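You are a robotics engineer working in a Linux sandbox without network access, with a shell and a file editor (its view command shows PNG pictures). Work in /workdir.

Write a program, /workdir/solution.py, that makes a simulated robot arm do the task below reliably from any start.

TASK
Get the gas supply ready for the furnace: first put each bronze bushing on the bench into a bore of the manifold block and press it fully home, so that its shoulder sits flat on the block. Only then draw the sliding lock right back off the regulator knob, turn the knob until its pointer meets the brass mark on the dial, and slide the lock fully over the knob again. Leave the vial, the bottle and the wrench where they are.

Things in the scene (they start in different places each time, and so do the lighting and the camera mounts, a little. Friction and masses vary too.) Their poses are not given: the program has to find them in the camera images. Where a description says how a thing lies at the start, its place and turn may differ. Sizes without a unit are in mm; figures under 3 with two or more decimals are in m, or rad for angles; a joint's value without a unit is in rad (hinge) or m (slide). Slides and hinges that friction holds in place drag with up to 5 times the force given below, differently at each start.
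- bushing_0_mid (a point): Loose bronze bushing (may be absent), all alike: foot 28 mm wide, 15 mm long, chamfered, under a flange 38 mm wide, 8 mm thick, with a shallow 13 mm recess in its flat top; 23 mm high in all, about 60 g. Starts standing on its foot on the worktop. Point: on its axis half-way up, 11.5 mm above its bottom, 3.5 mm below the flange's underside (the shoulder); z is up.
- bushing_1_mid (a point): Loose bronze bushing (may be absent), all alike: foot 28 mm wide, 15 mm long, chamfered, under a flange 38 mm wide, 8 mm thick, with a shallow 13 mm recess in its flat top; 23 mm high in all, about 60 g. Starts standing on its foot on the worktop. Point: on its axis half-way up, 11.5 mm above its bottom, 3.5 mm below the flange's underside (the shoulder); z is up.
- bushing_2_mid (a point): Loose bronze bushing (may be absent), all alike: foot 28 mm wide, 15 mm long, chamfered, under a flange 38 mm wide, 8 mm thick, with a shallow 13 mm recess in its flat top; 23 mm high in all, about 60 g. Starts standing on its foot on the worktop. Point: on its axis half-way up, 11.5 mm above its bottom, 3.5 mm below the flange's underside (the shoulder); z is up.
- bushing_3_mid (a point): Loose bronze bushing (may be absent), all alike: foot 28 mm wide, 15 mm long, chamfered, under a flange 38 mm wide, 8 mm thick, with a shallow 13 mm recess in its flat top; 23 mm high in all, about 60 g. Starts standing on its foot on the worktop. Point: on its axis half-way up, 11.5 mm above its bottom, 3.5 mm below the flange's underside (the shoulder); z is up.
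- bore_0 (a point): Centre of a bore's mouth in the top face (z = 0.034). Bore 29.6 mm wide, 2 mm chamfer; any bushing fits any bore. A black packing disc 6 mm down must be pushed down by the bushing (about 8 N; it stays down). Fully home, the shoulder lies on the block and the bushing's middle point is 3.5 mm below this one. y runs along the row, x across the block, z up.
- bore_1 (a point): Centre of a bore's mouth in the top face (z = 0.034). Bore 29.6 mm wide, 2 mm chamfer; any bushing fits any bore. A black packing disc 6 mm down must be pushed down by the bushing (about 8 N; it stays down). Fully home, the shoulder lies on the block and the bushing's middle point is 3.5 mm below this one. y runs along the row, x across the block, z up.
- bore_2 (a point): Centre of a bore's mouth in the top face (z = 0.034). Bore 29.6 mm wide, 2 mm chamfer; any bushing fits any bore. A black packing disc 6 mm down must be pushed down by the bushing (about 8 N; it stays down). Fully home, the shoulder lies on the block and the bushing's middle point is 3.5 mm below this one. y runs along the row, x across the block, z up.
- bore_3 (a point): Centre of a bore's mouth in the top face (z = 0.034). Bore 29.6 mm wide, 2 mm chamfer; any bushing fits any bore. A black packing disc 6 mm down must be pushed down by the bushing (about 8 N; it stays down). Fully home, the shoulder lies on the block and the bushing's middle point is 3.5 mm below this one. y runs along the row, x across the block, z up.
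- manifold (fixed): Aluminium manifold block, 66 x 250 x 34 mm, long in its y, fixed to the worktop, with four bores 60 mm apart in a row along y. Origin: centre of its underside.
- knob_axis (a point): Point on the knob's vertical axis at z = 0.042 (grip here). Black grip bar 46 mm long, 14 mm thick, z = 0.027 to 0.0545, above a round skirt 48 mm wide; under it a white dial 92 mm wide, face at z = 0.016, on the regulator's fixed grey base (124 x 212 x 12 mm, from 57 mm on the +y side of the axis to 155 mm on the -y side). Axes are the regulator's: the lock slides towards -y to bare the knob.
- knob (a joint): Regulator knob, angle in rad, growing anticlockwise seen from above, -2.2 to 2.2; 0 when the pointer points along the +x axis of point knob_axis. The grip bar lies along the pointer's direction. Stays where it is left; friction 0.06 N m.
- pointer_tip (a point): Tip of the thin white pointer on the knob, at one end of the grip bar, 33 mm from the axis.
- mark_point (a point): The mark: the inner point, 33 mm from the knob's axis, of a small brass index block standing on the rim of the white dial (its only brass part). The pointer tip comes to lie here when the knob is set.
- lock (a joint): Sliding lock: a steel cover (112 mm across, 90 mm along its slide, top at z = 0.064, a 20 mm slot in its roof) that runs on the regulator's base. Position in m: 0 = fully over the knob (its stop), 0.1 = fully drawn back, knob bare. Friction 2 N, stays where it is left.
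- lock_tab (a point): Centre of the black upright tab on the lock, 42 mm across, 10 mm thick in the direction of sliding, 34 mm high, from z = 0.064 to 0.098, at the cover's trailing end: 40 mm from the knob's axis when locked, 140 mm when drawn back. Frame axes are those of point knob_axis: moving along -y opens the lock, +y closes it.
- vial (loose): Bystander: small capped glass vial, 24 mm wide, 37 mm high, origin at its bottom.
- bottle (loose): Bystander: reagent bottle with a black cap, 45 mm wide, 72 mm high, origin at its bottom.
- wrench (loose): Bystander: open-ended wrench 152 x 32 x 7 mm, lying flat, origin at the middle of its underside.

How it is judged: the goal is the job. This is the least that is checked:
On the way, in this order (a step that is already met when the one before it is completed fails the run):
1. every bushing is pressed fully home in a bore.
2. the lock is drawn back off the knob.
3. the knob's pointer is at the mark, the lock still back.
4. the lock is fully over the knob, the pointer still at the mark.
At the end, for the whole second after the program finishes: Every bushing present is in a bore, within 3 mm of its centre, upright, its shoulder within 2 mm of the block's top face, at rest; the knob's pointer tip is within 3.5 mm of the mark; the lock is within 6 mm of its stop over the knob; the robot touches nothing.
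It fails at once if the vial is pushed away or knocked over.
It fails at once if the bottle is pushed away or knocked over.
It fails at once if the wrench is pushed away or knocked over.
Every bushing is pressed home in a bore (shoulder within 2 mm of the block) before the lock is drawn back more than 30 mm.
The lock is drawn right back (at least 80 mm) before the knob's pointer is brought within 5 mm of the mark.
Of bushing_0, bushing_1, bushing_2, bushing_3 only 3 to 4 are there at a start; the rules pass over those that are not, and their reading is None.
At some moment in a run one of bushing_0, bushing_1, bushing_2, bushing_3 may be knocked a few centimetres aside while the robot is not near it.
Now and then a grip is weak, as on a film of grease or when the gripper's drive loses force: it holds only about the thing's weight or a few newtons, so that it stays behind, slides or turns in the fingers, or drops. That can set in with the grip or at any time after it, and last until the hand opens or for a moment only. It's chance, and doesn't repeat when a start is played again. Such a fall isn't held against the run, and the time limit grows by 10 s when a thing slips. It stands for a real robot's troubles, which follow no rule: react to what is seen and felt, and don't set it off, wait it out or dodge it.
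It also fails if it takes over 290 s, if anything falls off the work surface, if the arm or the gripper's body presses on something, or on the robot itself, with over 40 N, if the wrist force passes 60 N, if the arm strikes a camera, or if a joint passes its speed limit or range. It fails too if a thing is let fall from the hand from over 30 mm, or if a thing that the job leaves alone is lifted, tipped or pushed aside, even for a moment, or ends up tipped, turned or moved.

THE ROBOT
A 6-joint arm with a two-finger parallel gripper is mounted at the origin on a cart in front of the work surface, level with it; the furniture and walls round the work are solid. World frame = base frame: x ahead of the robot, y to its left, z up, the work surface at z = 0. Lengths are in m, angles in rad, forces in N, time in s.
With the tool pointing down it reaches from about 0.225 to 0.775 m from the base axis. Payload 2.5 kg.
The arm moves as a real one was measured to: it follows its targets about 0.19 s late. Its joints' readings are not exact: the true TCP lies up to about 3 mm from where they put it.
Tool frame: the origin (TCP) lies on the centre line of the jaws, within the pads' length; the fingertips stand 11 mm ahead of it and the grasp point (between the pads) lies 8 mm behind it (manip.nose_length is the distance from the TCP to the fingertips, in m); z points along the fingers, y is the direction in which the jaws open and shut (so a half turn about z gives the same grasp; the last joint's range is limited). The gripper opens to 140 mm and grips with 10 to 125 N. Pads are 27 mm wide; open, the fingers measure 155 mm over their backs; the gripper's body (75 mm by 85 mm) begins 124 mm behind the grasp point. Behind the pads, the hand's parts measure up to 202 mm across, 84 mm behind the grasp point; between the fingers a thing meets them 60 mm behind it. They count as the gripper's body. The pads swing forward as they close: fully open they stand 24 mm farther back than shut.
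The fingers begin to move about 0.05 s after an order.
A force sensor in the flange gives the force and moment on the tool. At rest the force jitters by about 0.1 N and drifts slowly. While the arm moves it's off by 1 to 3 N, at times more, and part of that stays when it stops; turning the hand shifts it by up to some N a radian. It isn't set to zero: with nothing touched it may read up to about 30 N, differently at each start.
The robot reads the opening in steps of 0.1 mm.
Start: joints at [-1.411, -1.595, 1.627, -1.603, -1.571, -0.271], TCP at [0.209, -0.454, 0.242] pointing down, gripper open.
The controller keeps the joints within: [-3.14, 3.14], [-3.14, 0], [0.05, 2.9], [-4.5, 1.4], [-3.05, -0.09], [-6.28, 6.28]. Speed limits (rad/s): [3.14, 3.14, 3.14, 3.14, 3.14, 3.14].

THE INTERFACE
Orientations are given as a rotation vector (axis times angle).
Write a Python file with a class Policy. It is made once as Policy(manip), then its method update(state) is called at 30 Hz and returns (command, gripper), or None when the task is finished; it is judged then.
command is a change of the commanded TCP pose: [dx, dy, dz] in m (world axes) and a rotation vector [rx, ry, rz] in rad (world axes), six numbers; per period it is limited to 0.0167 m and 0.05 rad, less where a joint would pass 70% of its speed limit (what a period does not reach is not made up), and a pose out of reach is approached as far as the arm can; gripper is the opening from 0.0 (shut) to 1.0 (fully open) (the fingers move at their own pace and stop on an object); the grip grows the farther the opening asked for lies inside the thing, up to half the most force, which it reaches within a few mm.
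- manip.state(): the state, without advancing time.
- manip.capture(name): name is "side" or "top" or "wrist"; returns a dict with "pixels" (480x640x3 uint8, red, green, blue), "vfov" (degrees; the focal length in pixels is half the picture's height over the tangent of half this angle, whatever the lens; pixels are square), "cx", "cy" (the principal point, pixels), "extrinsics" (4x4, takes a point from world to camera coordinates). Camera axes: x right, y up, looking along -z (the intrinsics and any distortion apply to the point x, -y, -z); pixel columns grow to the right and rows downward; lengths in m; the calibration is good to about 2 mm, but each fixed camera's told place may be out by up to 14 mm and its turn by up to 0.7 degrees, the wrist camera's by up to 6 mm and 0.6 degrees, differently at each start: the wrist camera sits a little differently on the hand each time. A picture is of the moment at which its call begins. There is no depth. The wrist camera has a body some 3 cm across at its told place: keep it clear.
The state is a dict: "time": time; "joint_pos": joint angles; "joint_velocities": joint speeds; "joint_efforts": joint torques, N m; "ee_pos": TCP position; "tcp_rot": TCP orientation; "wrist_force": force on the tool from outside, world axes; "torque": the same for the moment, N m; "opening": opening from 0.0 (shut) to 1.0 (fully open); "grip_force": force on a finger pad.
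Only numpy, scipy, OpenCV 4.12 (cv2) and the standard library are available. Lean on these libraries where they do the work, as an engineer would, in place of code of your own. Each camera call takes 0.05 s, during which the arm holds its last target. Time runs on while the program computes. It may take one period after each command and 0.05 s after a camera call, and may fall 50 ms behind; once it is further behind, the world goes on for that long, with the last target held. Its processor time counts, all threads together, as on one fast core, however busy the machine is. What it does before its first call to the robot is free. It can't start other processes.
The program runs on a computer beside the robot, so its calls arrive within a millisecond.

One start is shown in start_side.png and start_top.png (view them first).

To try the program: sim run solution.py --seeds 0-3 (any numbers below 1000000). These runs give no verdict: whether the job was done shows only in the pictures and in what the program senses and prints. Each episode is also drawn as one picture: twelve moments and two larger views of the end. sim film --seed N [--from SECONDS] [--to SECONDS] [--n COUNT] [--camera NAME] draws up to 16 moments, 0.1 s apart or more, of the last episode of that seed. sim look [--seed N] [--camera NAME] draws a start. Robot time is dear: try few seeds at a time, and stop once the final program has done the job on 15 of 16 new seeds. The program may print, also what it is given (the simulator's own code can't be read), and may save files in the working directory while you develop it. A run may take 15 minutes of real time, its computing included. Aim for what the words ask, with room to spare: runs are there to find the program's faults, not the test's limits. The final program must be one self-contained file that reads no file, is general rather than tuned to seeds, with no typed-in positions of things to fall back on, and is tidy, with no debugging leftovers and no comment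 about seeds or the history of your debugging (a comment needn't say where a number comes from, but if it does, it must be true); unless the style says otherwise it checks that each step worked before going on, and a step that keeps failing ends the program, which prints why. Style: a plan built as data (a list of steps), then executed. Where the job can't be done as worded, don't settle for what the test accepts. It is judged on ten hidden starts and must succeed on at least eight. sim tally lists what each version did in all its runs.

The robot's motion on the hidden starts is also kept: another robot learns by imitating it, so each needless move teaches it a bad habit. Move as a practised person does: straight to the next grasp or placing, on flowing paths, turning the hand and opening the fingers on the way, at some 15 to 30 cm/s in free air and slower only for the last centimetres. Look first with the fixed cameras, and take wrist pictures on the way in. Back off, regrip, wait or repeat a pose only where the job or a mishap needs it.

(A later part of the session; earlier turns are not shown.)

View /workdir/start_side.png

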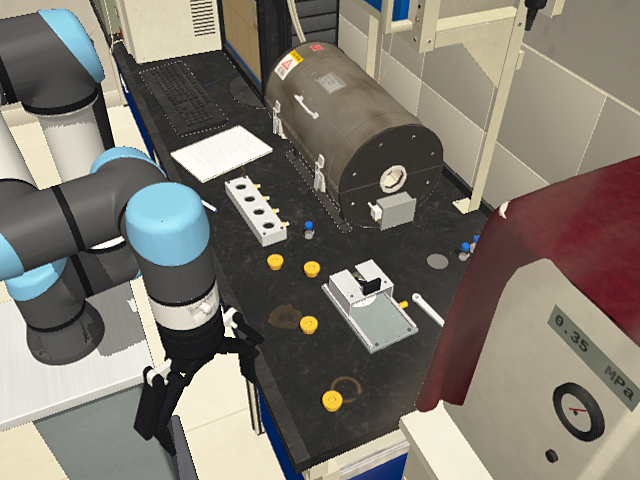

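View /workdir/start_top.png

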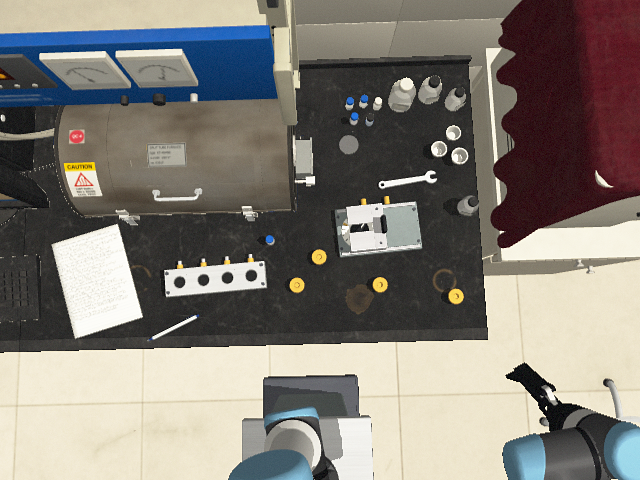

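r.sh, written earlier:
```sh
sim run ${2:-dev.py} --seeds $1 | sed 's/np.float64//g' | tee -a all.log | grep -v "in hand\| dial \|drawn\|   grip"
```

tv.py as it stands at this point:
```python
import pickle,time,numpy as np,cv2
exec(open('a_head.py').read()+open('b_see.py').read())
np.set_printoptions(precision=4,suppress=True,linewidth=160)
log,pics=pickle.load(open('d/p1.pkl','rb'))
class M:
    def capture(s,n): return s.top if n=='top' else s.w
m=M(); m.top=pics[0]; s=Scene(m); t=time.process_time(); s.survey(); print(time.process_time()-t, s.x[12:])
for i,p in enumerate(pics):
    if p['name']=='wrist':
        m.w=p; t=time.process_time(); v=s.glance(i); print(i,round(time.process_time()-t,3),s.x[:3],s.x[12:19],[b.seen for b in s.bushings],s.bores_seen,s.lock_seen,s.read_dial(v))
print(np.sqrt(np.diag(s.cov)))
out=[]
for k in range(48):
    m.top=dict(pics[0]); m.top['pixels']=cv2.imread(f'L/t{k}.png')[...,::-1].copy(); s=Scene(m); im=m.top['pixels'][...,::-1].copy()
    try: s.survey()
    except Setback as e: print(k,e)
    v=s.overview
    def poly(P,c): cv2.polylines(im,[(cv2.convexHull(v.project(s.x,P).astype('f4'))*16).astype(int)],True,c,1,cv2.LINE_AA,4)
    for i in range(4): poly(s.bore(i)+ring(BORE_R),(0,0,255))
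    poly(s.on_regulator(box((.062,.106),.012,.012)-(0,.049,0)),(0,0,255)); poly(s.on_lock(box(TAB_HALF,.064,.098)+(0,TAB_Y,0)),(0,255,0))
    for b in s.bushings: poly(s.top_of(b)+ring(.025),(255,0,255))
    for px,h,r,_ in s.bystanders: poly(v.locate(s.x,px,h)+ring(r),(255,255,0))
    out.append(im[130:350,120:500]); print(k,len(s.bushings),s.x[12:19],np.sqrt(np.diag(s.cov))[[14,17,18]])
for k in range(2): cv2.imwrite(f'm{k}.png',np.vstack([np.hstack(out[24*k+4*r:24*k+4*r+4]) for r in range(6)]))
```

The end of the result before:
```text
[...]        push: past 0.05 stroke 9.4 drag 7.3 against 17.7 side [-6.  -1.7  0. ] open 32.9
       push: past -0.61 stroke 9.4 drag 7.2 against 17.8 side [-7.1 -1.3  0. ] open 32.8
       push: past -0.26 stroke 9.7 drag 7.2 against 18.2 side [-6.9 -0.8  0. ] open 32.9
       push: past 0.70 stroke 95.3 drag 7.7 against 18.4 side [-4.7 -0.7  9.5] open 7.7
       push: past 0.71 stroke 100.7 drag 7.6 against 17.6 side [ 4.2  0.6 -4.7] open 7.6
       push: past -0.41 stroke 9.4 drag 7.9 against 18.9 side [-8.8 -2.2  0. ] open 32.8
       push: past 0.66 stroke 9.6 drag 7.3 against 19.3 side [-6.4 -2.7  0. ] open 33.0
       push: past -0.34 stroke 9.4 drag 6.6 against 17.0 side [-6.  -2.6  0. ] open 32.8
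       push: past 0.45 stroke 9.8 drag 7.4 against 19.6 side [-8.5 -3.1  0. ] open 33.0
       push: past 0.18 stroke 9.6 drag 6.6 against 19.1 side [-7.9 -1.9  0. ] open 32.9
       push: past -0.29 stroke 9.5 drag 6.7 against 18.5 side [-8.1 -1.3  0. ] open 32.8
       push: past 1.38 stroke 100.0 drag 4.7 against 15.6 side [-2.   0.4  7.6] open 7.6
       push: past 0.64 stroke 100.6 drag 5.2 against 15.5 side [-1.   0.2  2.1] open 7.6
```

```bash
cd /workdir && cat > tv.py <<'EOF'
import pickle,time,numpy as np,cv2
exec(open('a_head.py').read()+open('b_see.py').read())
log,pics=pickle.load(open('d/p1.pkl','rb'))
class M:
    def capture(s,n): return s.top
class H: time=0
m=M(); r=[]
for k in range(48):
    m.top=dict(pics[0]); m.top['pixels']=cv2.imread(f'L/t{k}.png')[...,::-1].copy(); s=Scene(m,H)
    try: s.survey()
    except Setback as e: print(k,e)
    r.append((k,len(s.bushings),len(s.standing(s.overview)),len(s.bystanders), s.stray(s.overview,np.zeros(3)) is not None))
print(r)
EOF
python tv.py; (sh r.sh 100 > o1 & sh r.sh 102 > o2 & sh r.sh 108 > o3 & sh r.sh 109 > o4 & wait); cat o1 o2 o3 o4
```

```text
[(0, 4, 4, 12, False), (1, 3, 3, 73, False), (2, 4, 4, 31, False), (3, 4, 4, 13, False), (4, 4, 4, 31, False), (5, 3, 3, 26, False), (6, 4, 4, 19, False), (7, 3, 3, 36, False), (8, 3, 3, 32, False), (9, 3, 3, 33, False), (10, 4, 4, 28, False), (11, 3, 3, 38, False), (12, 4, 4, 35, False), (13, 4, 4, 31, False), (14, 4, 4, 19, False), (15, 3, 3, 13, False), (16, 3, 3, 34, False), (17, 3, 3, 17, False), (18, 4, 4, 24, False), (19, 4, 4, 24, False), (20, 3, 3, 16, False), (21, 3, 3, 14, False), (22, 4, 4, 28, False), (23, 3, 3, 18, False), (24, 3, 3, 13, False), (25, 4, 4, 31, False), (26, 4, 4, 38, False), (27, 3, 3, 41, False), (28, 3, 3, 56, False), (29, 3, 3, 33, False), (30, 4, 4, 18, False), (31, 3, 3, 13, False), (32, 4, 4, 23, False), (33, 3, 3, 39, False), (34, 3, 3, 18, False), (35, 4, 4, 13, False), (36, 4, 4, 28, False), (37, 3, 3, 36, False),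 (38, 3, 3, 18, False), (39, 4, 4, 44, False), (40, 3, 3, 55, False), (41, 4, 4, 20, False), (42, 4, 4, 18, False), (43, 4, 4, 47, False), (44, 4, 4, 13, False), (45, 4, 4, 43, False), (46, 4, 4, 30, False), (47, 3, 3, 21, False)]
seed 100: ran (47.09 s, 0.17 s of it while the program computed)
  peaks (forces smoothed over 0.04 s; joint_speed as a share of its limit): {'wrist_N': 24.04, 'joint_speed': 0.46}
  printed:
       take at [0.395, -0.319, 0.018, -3.142, 0.0] gap 0.094
       push: past -0.41 stroke 9.7 drag 6.8 against 19.0 side [-7.  -3.9  0. ] open 32.8
       yielded False seat error 0.0004339160351949629
      8.5 s  done: seat bushing 1
       take at [0.553, -0.419, 0.018, -4.712, 0.0] gap 0.006
       push: past 0.55 stroke 9.3 drag 7.3 against 18.1 side [-6.2 -2.5  0. ] open 33.0
       yielded False seat error 0.00020533263508885972
     18.5 s  done: seat bushing 2
       take at [0.43, -0.169, 0.018, -3.142, 0.0] gap 0.066
       push: past -0.28 stroke 9.5 drag 7.4 against 20.2 side [-7.9 -2.1  0. ] open 32.8
       yielded False seat error 0.00017258172981217705
     25.5 s  done: seat bushing 3
       take at [0.504, -0.049, 0.018, -3.142, 0.0] gap 0.055
       push: past -0.02 stroke 9.7 drag 7.3 against 18.6 side [-7.1 -1.5  0. ] open 32.8
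       yielded False seat error 0.0011705613648590953
     31.2 s  done: seat bushing 4
     31.2 s  done: make sure that no bushing is left
       push: past 0.94 stroke 0.6 drag 2.6 against 13.7 side [-4.1 -0.6 10.2] open 7.6
     36.4 s  done: draw the lock back
       knob force [-1.4 -5.1  3.5] 0.01133 -3.95 -2.73
       knob error -0.026
     40.6 s  done: turn the knob to the mark
       push: past 0.57 stroke 0.5 drag 2.8 against 13.5 side [ 3.1  0.5 -2.8] open 7.6
     44.9 s  done: slide the lock over the knob
     45.5 s  done: withdraw
    d/run_502265.pkl [-0.0014 -0.0055  0.0008  0.003  -0.0007 -0.0044] delay 0.0117
1 run
seed 102: ran (41.15 s, 0.13 s of it while the program computed)
  peaks (forces smoothed over 0.04 s; joint_speed as a share of its limit): {'wrist_N': 23.57, 'joint_speed': 0.45}
  printed:
       take at [0.515, -0.35, 0.018, -3.142, 0.0] gap 0.067
       push: past 0.08 stroke 9.9 drag 7.5 against 19.3 side [-6.3 -2.3  0. ] open 32.9
       yielded False seat error 0.0007603215902342521
      8.4 s  done: seat bushing 1
       take at [0.507, -0.141, 0.018, -3.142, 0.0] gap 0.015
       push: past -0.39 stroke 9.8 drag 7.1 against 17.7 side [-6.7 -1.3  0. ] open 32.8
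       yielded False seat error 0.0008831989351804274
     14.9 s  done: seat bushing 2
       take at [0.446, -0.038, 0.018, -3.142, 0.0] gap 0.031
       push: past -0.51 stroke 9.7 drag 7.1 against 17.7 side [-7.  -0.6  0. ] open 32.8
       yielded False seat error 0.00033443353714763093
     20.5 s  done: seat bushing 3
       take at [0.51, -0.072, 0.018, -3.142, 0.0] gap 0.041
       push: past -0.16 stroke 9.9 drag 7.0 against 18.6 side [-7.1  0.4  0. ] open 32.8
       yielded False seat error 0.0009003586729088855
     25.7 s  done: seat bushing 4
     25.7 s  done: make sure that no bushing is left
       push: past 0.50 stroke 89.9 drag 9.6 against 20.2 side [-4.7 -0.8  9.9] open 7.6
     30.2 s  done: draw the lock back
       knob force [-0.5 -0.1  4.3] 0.01133 -3.82 -2.65
       knob error 0.002
     34.4 s  done: turn the knob to the mark
       push: past 1.09 stroke 100.8 drag 9.9 against 20.0 side [ 4.1  0.7 -5.4] open 7.6
     39.0 s  done: slide the lock over the knob
     39.6 s  done: withdraw
    d/run_582896.pkl [-0.003   0.002  -0.0032  0.0033 -0.0067  0.0042] delay 0.0001
1 run
seed 108: ran (39.23 s, 0.13 s of it while the program computed)
  peaks (forces smoothed over 0.04 s; joint_speed as a share of its limit): {'wrist_N': 24.9, 'joint_speed': 0.45}
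  printed:
       take at [0.446, -0.195, 0.018, -3.142, 0.0] gap 0.060
       push: past -0.54 stroke 9.4 drag 7.7 against 18.1 side [-6.9 -3.7  0. ] open 32.8
       yielded False seat error 0.00038551770898181183
      8.0 s  done: seat bushing 1
       take at [0.535, -0.302, 0.018, -3.534, 0.0] gap 0.019
       push: past 0.15 stroke 9.9 drag 7.6 against 18.9 side [-7.6 -2.1  0. ] open 32.9
       yielded False seat error 0.000385309710232654
     16.2 s  done: seat bushing 2
       take at [0.474, -0.051, 0.018, -3.142, 0.0] gap 0.083
       push: past -0.39 stroke 9.7 drag 7.4 against 18.4 side [-7.9 -1.8  0. ] open 32.8
       yielded False seat error 0.000295057644373642
     22.1 s  done: seat bushing 3
     22.1 s  done: make sure that no bushing is left
       push: past 0.44 stroke 98.0 drag 9.8 against 21.0 side [-5.6 -2.  11.1] open 7.7
     27.5 s  done: draw the lock back
       knob force [ 2.1 -0.1  2. ] 0.01133 -3.9 -2.2
       knob error -0.012
     32.5 s  done: turn the knob to the mark
       push: past 0.79 stroke 100.6 drag 10.0 against 20.6 side [ 5.7  2.1 -7.9] open 7.6
     37.1 s  done: slide the lock over the knob
     37.7 s  done: withdraw
    d/run_550389.pkl [-0.0014 -0.0045 -0.0027  0.003   0.0013 -0.0024] delay 0.0001
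1 run
seed 109: ran (38.78 s, 0.19 s of it while the program computed)
  peaks (forces smoothed over 0.04 s; joint_speed as a share of its limit): {'wrist_N': 20.26, 'joint_speed': 0.46}
  printed:
       take at [0.434, -0.313, 0.018, -3.142, 0.0] gap 0.104
       push: past -0.47 stroke 9.6 drag 7.4 against 18.4 side [-6. -3.  0.] open 32.9
       yielded False seat error 0.0002496301602673143
      8.3 s  done: seat bushing 1
       take at [0.597, -0.367, 0.018, -3.142, 0.0] gap 0.017
       push: past 0.44 stroke 9.5 drag 6.5 against 17.6 side [-5.5 -1.7  0. ] open 33.0
       yielded False seat error 0.0004678479903300908
     16.9 s  done: seat bushing 2
       take at [0.488, -0.034, 0.018, -3.142, 0.0] gap 0.074
       push: past -0.42 stroke 9.5 drag 6.5 against 18.3 side [-6.2 -1.6  0. ] open 32.8
       yielded False seat error 0.00048602544816339676
     22.6 s  done: seat bushing 3
     22.6 s  done: make sure that no bushing is left
       push: past 0.54 stroke 96.3 drag 5.3 against 15.8 side [-4.9 -1.1  9.1] open 7.7
     27.6 s  done: draw the lock back
       knob force [-1.3 -1.7  2.3] 0.01133 -3.85 -2.37
       knob error -0.016
     32.1 s  done: turn the knob to the mark
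       push: past 0.54 stroke 100.6 drag 4.6 against 15.0 side [ 4.   0.9 -4.5] open 7.6
     36.6 s  done: slide the lock over the knob
     37.2 s  done: withdraw
    d/run_590167.pkl [ 0.0042 -0.0009  0.0025  0.0067 -0.0038 -0.0051] delay -0.0001
1 run
```

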